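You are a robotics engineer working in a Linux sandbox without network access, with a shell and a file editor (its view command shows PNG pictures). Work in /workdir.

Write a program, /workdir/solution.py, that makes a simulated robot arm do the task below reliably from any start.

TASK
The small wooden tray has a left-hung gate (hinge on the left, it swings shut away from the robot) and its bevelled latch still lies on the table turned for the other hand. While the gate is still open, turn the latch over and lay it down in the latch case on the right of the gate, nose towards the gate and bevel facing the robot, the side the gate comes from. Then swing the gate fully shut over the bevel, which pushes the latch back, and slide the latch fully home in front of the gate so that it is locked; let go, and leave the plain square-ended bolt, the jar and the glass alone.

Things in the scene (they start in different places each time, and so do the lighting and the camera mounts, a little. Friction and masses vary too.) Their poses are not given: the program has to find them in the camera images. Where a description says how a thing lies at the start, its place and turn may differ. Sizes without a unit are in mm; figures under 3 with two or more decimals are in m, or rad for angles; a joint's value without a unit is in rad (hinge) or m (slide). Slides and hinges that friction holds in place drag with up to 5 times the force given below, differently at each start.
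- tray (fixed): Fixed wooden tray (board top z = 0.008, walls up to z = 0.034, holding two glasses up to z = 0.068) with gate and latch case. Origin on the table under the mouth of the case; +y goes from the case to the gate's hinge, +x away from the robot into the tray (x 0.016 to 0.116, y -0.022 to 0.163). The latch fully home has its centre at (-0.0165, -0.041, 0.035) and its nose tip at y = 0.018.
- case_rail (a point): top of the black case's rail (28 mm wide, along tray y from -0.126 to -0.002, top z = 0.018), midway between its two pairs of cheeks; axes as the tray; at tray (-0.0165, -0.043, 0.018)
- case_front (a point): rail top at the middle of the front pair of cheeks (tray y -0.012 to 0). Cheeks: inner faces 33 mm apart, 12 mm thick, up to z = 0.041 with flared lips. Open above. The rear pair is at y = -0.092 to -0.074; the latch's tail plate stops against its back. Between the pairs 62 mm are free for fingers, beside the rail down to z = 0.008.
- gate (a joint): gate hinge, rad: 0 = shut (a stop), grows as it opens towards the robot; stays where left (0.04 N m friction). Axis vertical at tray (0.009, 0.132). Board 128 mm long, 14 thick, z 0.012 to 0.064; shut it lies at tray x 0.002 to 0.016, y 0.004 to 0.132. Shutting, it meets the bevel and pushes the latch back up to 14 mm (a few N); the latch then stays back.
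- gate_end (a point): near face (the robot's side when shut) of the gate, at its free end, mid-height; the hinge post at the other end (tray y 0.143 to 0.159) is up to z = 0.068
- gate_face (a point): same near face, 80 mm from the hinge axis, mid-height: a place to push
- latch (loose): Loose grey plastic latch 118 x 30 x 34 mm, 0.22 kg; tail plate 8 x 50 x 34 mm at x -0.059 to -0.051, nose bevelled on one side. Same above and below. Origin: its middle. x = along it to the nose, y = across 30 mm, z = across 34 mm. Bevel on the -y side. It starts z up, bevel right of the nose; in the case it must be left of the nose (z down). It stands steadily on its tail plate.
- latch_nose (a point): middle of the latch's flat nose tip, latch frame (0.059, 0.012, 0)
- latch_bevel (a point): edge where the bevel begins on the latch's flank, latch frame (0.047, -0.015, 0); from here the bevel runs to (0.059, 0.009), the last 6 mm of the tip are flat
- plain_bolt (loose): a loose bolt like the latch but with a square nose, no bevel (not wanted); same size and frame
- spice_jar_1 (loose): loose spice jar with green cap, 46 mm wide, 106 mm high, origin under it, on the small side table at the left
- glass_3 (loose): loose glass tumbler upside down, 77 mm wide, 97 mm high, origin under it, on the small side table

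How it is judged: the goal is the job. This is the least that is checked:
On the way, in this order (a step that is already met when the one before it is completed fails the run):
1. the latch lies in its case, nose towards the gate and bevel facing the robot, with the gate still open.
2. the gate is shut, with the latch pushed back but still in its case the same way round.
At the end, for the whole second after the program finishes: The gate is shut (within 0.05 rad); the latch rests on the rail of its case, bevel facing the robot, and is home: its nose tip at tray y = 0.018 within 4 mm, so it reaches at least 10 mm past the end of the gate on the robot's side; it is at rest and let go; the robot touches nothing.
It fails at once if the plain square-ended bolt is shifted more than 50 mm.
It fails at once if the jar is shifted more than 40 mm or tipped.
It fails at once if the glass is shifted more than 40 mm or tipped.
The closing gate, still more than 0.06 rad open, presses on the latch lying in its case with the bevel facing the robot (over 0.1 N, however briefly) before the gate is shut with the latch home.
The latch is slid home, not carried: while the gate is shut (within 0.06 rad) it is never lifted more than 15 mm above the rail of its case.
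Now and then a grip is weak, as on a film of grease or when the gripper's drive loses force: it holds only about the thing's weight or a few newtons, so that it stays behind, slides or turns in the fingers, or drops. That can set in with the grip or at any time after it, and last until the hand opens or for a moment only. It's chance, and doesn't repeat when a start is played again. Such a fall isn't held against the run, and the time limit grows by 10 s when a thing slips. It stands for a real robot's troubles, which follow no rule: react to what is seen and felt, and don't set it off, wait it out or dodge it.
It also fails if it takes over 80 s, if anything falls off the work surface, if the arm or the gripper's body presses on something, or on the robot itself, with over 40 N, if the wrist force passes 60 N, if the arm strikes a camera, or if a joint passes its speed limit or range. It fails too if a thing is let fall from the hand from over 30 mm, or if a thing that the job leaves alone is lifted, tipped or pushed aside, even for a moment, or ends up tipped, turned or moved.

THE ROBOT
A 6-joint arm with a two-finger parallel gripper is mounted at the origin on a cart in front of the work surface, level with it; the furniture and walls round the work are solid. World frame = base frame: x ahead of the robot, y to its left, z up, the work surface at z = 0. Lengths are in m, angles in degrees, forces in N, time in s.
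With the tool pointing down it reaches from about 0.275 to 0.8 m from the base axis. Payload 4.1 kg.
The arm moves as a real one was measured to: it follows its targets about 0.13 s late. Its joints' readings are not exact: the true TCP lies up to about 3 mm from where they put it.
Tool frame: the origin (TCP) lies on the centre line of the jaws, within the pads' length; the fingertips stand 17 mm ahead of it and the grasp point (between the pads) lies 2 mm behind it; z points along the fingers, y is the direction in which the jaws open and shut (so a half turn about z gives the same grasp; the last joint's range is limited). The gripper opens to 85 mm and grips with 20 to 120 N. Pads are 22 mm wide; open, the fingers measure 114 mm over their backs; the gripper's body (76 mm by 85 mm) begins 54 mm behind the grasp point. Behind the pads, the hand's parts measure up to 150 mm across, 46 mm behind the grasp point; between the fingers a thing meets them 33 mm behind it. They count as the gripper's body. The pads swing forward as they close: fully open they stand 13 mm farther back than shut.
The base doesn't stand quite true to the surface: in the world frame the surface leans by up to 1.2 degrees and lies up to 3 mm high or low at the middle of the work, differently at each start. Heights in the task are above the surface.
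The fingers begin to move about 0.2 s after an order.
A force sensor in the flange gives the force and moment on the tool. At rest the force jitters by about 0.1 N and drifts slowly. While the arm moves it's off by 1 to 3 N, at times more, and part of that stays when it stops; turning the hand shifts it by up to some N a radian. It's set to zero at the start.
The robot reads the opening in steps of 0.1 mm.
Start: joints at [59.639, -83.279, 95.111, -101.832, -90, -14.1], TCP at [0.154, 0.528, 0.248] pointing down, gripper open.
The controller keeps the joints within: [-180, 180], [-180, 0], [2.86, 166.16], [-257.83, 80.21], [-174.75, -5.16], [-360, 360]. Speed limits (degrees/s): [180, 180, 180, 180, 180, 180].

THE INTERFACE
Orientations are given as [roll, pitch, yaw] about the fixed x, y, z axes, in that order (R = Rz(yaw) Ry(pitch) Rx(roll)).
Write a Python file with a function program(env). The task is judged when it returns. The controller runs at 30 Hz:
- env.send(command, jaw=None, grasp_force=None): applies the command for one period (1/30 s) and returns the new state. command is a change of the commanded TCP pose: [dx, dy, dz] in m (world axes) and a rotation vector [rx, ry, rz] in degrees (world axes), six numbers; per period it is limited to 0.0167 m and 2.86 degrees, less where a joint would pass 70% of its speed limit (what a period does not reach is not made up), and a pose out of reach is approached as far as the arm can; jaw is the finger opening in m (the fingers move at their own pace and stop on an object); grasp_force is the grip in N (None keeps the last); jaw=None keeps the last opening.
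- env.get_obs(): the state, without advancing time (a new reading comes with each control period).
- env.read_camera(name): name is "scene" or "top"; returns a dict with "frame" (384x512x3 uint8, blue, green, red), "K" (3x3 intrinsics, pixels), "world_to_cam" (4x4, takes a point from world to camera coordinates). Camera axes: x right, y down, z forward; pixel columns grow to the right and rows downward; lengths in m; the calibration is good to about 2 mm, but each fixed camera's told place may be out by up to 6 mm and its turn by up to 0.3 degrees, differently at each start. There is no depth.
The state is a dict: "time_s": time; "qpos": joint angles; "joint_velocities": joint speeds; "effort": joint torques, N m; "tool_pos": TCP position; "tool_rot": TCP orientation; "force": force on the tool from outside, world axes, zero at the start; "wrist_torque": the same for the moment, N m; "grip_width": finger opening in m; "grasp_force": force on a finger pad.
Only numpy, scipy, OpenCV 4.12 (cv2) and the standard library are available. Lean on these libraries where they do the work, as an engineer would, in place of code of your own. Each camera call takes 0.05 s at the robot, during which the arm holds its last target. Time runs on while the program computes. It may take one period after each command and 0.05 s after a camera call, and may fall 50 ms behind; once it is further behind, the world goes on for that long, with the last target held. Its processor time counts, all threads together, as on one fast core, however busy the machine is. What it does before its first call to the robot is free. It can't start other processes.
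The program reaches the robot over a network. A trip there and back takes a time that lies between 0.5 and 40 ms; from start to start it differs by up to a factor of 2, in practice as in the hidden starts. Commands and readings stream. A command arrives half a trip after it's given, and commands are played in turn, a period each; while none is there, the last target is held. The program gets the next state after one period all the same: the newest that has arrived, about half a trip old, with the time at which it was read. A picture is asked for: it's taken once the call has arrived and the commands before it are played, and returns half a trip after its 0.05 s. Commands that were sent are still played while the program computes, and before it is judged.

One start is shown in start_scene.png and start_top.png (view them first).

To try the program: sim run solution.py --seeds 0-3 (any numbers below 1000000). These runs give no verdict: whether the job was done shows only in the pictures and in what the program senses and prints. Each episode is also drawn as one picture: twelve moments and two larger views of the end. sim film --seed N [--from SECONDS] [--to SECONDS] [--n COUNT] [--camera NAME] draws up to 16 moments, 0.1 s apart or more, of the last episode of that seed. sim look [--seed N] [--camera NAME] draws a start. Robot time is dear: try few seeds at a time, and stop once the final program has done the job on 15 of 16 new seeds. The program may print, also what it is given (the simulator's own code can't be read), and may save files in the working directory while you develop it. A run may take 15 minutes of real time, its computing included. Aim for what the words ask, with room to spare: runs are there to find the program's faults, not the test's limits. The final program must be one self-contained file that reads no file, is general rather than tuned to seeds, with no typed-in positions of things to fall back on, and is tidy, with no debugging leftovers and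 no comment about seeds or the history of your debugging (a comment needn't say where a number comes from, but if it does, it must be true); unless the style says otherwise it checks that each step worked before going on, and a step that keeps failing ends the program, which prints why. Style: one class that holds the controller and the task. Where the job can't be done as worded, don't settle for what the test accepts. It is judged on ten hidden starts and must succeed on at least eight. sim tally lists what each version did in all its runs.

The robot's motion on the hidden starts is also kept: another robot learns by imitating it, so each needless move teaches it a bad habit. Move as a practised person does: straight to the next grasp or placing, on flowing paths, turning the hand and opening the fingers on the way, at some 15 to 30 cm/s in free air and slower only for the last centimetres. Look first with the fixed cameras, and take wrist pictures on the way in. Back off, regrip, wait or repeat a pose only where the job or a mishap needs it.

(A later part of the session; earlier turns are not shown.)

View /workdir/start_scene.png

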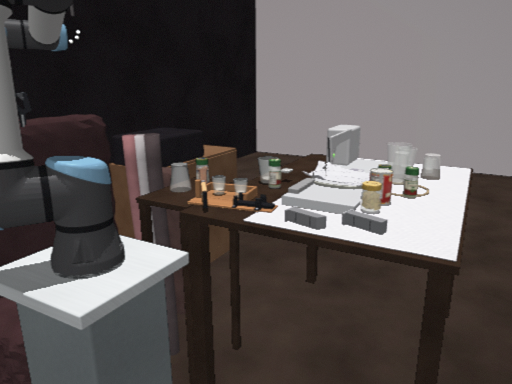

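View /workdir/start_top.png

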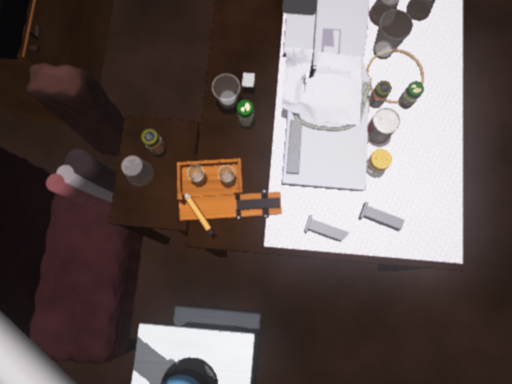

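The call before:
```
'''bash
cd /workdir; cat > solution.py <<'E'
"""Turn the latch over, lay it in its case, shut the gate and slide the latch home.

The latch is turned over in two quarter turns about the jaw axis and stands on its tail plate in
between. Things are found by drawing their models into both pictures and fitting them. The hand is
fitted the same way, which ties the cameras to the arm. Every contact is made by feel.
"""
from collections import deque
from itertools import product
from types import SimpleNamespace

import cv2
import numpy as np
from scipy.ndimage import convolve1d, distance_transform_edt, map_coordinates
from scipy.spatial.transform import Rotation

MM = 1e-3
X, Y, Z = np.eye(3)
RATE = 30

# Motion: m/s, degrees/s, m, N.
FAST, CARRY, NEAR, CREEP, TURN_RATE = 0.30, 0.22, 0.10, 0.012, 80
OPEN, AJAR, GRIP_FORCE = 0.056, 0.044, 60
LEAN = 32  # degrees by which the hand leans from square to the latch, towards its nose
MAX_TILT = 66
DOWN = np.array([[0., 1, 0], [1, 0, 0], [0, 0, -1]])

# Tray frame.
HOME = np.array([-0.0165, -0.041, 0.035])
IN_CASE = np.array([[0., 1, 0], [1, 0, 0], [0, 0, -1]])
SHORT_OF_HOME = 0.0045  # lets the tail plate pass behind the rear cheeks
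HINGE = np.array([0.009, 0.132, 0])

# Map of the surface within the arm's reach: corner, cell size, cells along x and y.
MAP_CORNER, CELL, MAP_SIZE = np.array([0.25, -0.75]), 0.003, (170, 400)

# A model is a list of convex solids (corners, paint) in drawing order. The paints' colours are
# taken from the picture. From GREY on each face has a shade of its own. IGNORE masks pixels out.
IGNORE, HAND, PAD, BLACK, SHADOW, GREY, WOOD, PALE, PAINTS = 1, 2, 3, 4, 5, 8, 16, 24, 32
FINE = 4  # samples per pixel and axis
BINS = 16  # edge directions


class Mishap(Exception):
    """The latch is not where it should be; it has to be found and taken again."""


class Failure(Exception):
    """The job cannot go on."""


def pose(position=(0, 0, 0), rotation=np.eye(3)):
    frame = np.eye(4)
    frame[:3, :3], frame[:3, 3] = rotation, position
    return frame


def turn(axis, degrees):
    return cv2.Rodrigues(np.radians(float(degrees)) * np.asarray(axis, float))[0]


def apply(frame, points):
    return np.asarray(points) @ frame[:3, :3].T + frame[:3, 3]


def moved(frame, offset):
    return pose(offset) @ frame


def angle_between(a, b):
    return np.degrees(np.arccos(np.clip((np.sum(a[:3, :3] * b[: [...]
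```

```text
0 c0.38 2513 0.55 0.50 c0.17 gate open by 59 degrees; bevels of 11.5 and 0.5 mm
      [ 0.445 -0.376  0.02 ] [ 0.498 -0.493  0.018] 0.002 0.056 gap 1.0 [ 30.516  -9.631 -17.515] [ 0.462 -0.354  0.061] 0.99s
1 c0.34 2427 0.53 0.52 c0.17 gate open by 48 degrees; bevels of 13.6 and 1.1 mm
      [ 0.466 -0.282  0.02 ] [ 0.434 -0.426  0.02 ] 0.001 0.056 gap 1.0 [31.85  -3.091 -5.543] [ 0.464 -0.273  0.061] 1.01s
2 c0.74 2342 0.51 0.47 c0.18 gate open by 55 degrees; bevels of 10.5 and -2.0 mm
      [ 0.491 -0.32   0.015] [ 0.455 -0.527  0.011] -0.002 0.056 gap 1.0 [31.815 -3.437 -6.166] [ 0.49  -0.309  0.056] 1.02s
3 c0.26 3439 0.49 0.38 c0.15 gate open by 45 degrees; bevels of 13.6 and 0.2 mm
      [ 0.435 -0.338  0.016] [ 0.512 -0.371  0.018] -0.004 0.056 gap 0.064 [31.937  2.003  3.588] [ 0.439 -0.316  0.058] 0.98s
4 c0.34 3165 0.49 0.36 c0.20 gate open by 55 degrees; bevels of 13.2 and 0.9 mm
      [ 0.437 -0.343  0.026] [ 0.511 -0.333  0.026] 0.003 0.05 gap 0.052 [31.931 -2.103 -3.768] [ 0.444 -0.316  0.067] 1.02s
5 c0.28 2570 0.48 0.34 c0.38 gate open by 44 degrees; bevels of 11.7 and -1.0 mm
      [ 0.422 -0.364  0.016] [ 0.522 -0.346  0.022] -0.0 0.056 gap 0.07 [ 28.988 -13.553 -25.057] [ 0.452 -0.255  0.059] 0.83s
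6 c0.29 3761 0.53 0.48 c0.21 gate open by 63 degrees; bevels of 12.8 and 1.1 mm
      [ 0.505 -0.447  0.028] [ 0.427 -0.352  0.029] 0.008 0.056 gap 0.092 [31.912 -2.374 -4.254] [ 0.502 -0.41   0.07 ] 1.20s
7 c0.30 2306 0.47 0.43 c0.18 gate open by 49 degrees; bevels of 11.3 and -1.4 mm
      [ 0.515 -0.321  0.015] [ 0.433 -0.389  0.012] -0.001 0.038 gap 0.041 [31.834  3.26   5.847] [ 0.503 -0.271  0.057] 0.79s
8 c0.31 3224 0.51 0.40 c0.19 gate open by 60 degrees; bevels of 12.5 and 0.4 mm
      [ 0.422 -0.365  0.026] [ 0.516 -0.377  0.026] 0.003 0.056 gap 0.075 [ 29.49  -12.424 -22.845] [ 0.457 -0.253  0.065] 0.89s
9 c0.40 3136 0.51 0.48 c0.15 gate open by 57 degrees; bevels of 11.8 and -0.4 mm
      [ 0.486 -0.41   0.023] [ 0.438 -0.335  0.023] 0.002 0.054 gap 0.056 [ 24.726 -20.313 -39.403] [ 0.486 -0.41   0.065] 1.00s
10 c0.31 2366 0.48 0.39 c0.11 gate open by 52 degrees; bevels of 12.2 and 0.9 mm
      [ 0.429 -0.361  0.026] [ 0.51  -0.336  0.026] 0.008 0.056 gap 0.062 [ 31.48   -5.747 -10.345] [ 0.429 -0.361  0.068] 1.13s
11 c0.60 3967 0.47 0.48 c0.14 gate open by 46 degrees; bevels of 12.8 and -0.7 mm
      [ 0.418 -0.365  0.016] [ 0.495 -0.382  0.017] -0.007 0.056 gap 0.061 [31.894 -2.601 -4.662] [ 0.436 -0.28   0.056] 1.19s
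12 c0.26 3629 0.52 0.47 c0.18 gate open by 50 degrees; bevels of 11.7 and -0.3 mm
      [ 0.5   -0.425  0.022] [ 0.421 -0.345  0.019] -0.002 0.056 gap 0.086 [31.864  2.944  5.278] [ 0.497 -0.384  0.063] 1.07s
13 c0.24 3887 0.55 0.42 c0.16 gate open by 44 degrees; bevels of 11.9 and -1.1 mm
      [ 0.441 -0.324  0.021] [ 0.528 -0.37   0.019] 0.002 0.056 gap 0.084 [31.793  3.634  6.521] [ 0.464 -0.259  0.062] 1.60s
14 c0.25 3100 0.45 0.43 c0.14 gate open by 56 degrees; bevels of 11.8 and -0.1 mm
      [ 0.496 -0.359  0.023] [ 0.425 -0.337  0.023] 0.003 0.05 gap 0.054 [ 30.565  -9.474 -17.222] [ 0.496 -0.359  0.065] 1.01s
15 c0.36 3509 0.50 0.39 c0.18 gate open by 54 degrees; bevels of 10.4 and -1.4 mm
      [ 0.437 -0.31   0.012] [ 0.519 -0.358  0.01 ] -0.002 0.056 gap 0.062 [31.952 -1.747 -3.13 ] [ 0.452 -0.246  0.054] 1.27s
16 c0.39 3411 0.51 0.50 c0.20 gate open by 55 degrees; bevels of 12.9 and 3.2 mm
      [ 0.518 -0.383  0.027] [ 0.415 -0.342  0.027] 0.003 0.056 gap 0.095 [ 29.127 -13.252 -24.463] [ 0.504 -0.363  0.068] 1.07s
17 c0.31 3457 0.46 0.45 c0.12 gate open by 47 degrees; bevels of 12.8 and 1.1 mm
      [ 0.509 -0.346  0.021] [ 0.417 -0.361  0.021] 0.003 0.046 gap 0.046 [31.994 -0.636 -1.139] [ 0.509 -0.346  0.063] 1.00s
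18 c0.32 3082 0.47 0.42 c0.12 gate open by 62 degrees; bevels of 12.5 and 0.9 mm
      [ 0.492 -0.397  0.016] [ 0.429 -0.347  0.015] -0.001 0.044 gap 0.043 [ 31.358  -6.377 -11.494] [ 0.465 -0.241  0.058] 1.09s
19 c0.32 2613 0.47 0.44 c0.21 gate open by 49 degrees; bevels of 10.2 and -1.2 mm
      [ 0.524 -0.271  0.012] [ 0.433 -0.335  0.009] -0.007 0.046 gap 0.048 [ 30.878  -8.399 -15.216] [ 0.515 -0.238  0.053] 1.09s
20 c0.65 3293 0.47 0.44 c0.72 gate open by 51 degrees; bevels of 16.0 and 4.6 mm
      [ 0.522 -0.391  0.029] [ 0.416 -0.39   0.028] 0.005 0.056 gap 0.083 [31.998 -0.33  -0.591] [ 0.501 -0.284  0.068] 1.24s
21 c0.41 4124 0.47 0.33 c0.34 gate open by 55 degrees; bevels of 12.8 and 5.1 mm
      [ 0.443 -0.373  0.032] [ 0.516 -0.313  0.029] 0.009 0.05 gap 0.053 [31.953 -1.729 -3.097] [ 0.443 -0.373  0.073] 1.31s
22 c0.37 3155 0.51 0.48 c0.19 gate open by 52 degrees; bevels of 12.1 and 0.3 mm
      [ 0.507 -0.403  0.015] [ 0.44  -0.342  0.015] -0.007 0.056 gap 0.066 [ 29.267 -12.941 -23.853] [ 0.507 -0.403  0.057] 1.09s
23 c0.49 3342 0.44 0.35 c0.13 gate open by 57 degrees; bevels of 10.5 and -0.5 mm
      [ 0.514 -0.329  0.027] [ 0.434 -0.342  0.026] 0.004 0.046 gap 0.045 [31.704 -4.341 -7.796] [ 0.504 -0.253  0.067] 0.81s
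24 c0.40 2906 0.50 0.36 c0.31 gate open by 54 degrees; bevels of 12.1 and -0.1 mm
      [ 0.432 -0.353  0.011] [ 0.516 -0.339  0.013] -0.005 0.056 gap 0.07 [31.895  2.589  4.64 ] [ 0.432 -0.353  0.053] 0.93s
25 c0.60 3198 0.44 0.39 c0.43 gate open by 42 degrees; bevels of 26.7 and -0.2 mm
      [ 0.418 -0.333  0.018] [ 0.51  -0.346  0.017] -0.002 0.056 gap 0.075 [ 29.627 -12.092 -22.202] [ 0.421 -0.323  0.059] 1.10s
26 c0.32 3967 0.47 0.44 c0.16 gate open by 59 degrees; bevels of 13.3 and 2.0 mm
      [ 0.489 -0.397  0.017] [ 0.421 -0.349  0.016] -0.006 0.044 gap 0.044 [ 30.593  -9.385 -17.054] [ 0.489 -0.382  0.058] 1.18s
27 c0.35 3314 0.46 0.44 c0.19 gate open by 61 degrees; bevels of 11.1 and -0.8 mm
      [ 0.523 -0.392  0.017] [ 0.444 -0.358  0.016] -0.001 0.056 gap 0.067 [ 30.51   -9.65  -17.551] [ 0.519 -0.361  0.059] 0.96s
28 c0.35 3096 0.52 0.43 c0.25 gate open by 44 degrees; bevels of 13.6 and 0.2 mm
      [ 0.454 -0.306  0.015] [ 0.497 -0.416  0.015] -0.004 0.056 gap 1.0 [ 30.837  -8.548 -15.494] [ 0.461 -0.287  0.057] 0.92s
29 c0.35 3040 0.44 0.47 c0.16 gate open by 46 degrees; bevels of 12.1 and 1.8 mm
      [ 0.417 -0.364  0.028] [ 0.511 -0.34   0.027] 0.003 0.056 gap 0.083 [ 28.926 -13.686 -25.32 ] [ 0.428 -0.361  0.069] 1.17s
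30 c0.65 3802 0.50 0.40 c0.19 gate open by 58 degrees; bevels of 14.1 and 1.5 mm
      [ 0.431 -0.334  0.022] [ 0.512 -0.377  0.024] 0.001 0.048 gap 0.051 [31.7   -4.373 -7.855] [ 0.463 -0.273  0.063] 0.88s
31 c0.42 3684 0.49 0.52 c0.18 gate open by 57 degrees; bevels of 13.6 and 0.5 mm
      [ 0.491 -0.396  0.018] [ 0.439 -0.535  0.017] -0.0 0.056 gap 1.0 [31.995  0.592  1.06 ] [ 0.487 -0.384  0.059] 0.96s
32 c0.22 3107 0.56 0.36 c0.26 gate open by 57 degrees; bevels of 11.7 and -0.1 mm
      [ 0.438 -0.305  0.014] [ 0.524 -0.357  0.015] -0.006 0.056 gap 0.065 [31.991 -0.739 -1.323] [ 0.446 -0.258  0.055] 1.11s
33 c0.51 2862 0.50 0.39 c0.23 gate open by 55 degrees; bevels of 12.6 and -3.4 mm
      [ 0.467 -0.308  0.019] [ 0.517 -0.375  0.019] -0.001 0.052 gap 0.054 [31.669 -4.592 -8.25 ] [ 0.473 -0.267  0.06 ] 1.00s
34 c0.29 4274 0.51 0.39 c0.21 gate open by 52 degrees; bevels of 10.2 and 0.7 mm
      [ 0.515 -0.33   0.021] [ 0.424 -0.341  0.02 ] 0.0 0.056 gap 0.071 [ 31.166  -7.257 -13.108] [ 0.515 -0.33   0.062] 1.25s
35 c0.42 3188 0.47 0.46 c0.71 gate open by 45 degrees; bevels of 16.0 and 4.2 mm
      [ 0.487 -0.394  0.016] [ 0.416 -0.366  0.018] -0.002 0.048 gap 0.053 [31.998 -0.38  -0.681] [ 0.487 -0.362  0.059] 1.10s
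36 c0.36 3355 0.48 0.49 c0.22 gate open by 56 degrees; bevels of 11.8 and 2.6 mm
      [ 0.478 -0.412  0.028] [ 0.415 -0.345  0.028] 0.007 0.052 gap 0.053 [ 29.189 -13.116 -24.196] [ 0.477 -0.395  0.07 ] 1.21s
37 c0.36 3543 0.51 0.43 c0.17 gate open by 50 degrees; bevels of 12.4 and 0.9 mm
      [ 0.456 -0.346  0.019] [ 0.511 -0.441  0.021] -0.008 0.046 gap 0.045 [31.553 -5.329 -9.586] [ 0.467 -0.31   0.059] 1.16s
38 c0.44 3492 0.44 0.40 c0.35 gate open by 62 degrees; bevels of 9.9 and -1.7 mm
      [ 0.496 -0.346  0.017] [ 0.423 -0.338  0.016] -0.007 0.054 gap 0.055 [ 30.711  -8.991 -16.318] [ 0.496 -0.334  0.058] 1.18s
39 c0.33 2792 0.45 0.42 c0.10 gate open by 54 degrees; bevels of 12.9 and 0.6 mm
      [ 0.504 -0.353  0.021] [ 0.431 -0.419  0.018] 0.003 0.044 gap 0.043 [31.974  1.302  2.332] [ 0.499 -0.298  0.062] 0.90s
40 c0.46 3664 0.47 0.42 c0.19 gate open by 57 degrees; bevels of 9.3 and 0.8 mm
      [ 0.503 -0.402  0.036] [ 0.423 -0.38   0.036] 0.012 0.056 gap 0.067 [ 31.083  -7.607 -13.752] [ 0.49  -0.265  0.075] 1.37s
41 c0.29 3598 0.50 0.49 c0.17 gate open by 60 degrees; bevels of 12.2 and 1.1 mm
      [ 0.496 -0.305  0.027] [ 0.461 -0.48   0.03 ] 0.003 0.056 gap 1.0 [31.953 -1.729 -3.098] [ 0.494 -0.292  0.067] 1.25s
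42 c0.38 4414 0.45 0.43 c0.29 gate open by 44 degrees; bevels of 6.0 and 0.5 mm
      [ 0.5   -0.366  0.019] [ 0.439 -0.32   0.019] 0.0 0.048 gap 0.05 [ 28.549 -14.455 -26.853] [ 0.5   -0.366  0.061] 1.10s
43 c0.28 3267 0.43 0.42 c0.21 gate open by 55 degrees; bevels of 10.5 and -0.9 mm
      [ 0.509 -0.372  0.029] [ 0.422 -0.34   0.029] 0.009 0.056 gap 0.076 [ 31.183  -7.184 -12.973] [ 0.508 -0.359  0.071] 1.13s
44 c0.56 2073 0.46 0.38 c0.24 gate open by 46 degrees; bevels of 14.9 and 2.0 mm
      [ 0.443 -0.397  0.026] [ 0.523 -0.331  0.026] 0.003 0.056 gap 0.064 [31.57  -5.229 -9.405] [ 0.443 -0.397  0.068] 0.68s
45 c0.66 4024 0.42 0.43 c0.11 gate open by 53 degrees; bevels of 11.5 and 0.5 mm
      [ 0.445 -0.37   0.025] [ 0.523 -0.327  0.025] 0.003 0.056 gap 0.061 [31.95  -1.796 -3.218] [ 0.445 -0.37   0.067] 1.08s
46 c0.34 4225 0.46 0.38 c0.25 gate open by 62 degrees; bevels of 12.8 and 0.1 mm
      [ 0.438 -0.402  0.014] [ 0.524 -0.351  0.014] -0.009 0.056 gap 0.07 [31.969 -1.414 -2.533] [ 0.438 -0.402  0.056] 1.27s
47 c0.30 2972 0.49 0.42 c0.23 gate open by 62 degrees; bevels of 12.6 and 2.2 mm
      [ 0.5   -0.282  0.021] [ 0.453 -0.41   0.022] -0.001 0.056 gap 1.0 [31.999  0.218  0.39 ] [ 0.5   -0.271  0.062] 0.88s
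```

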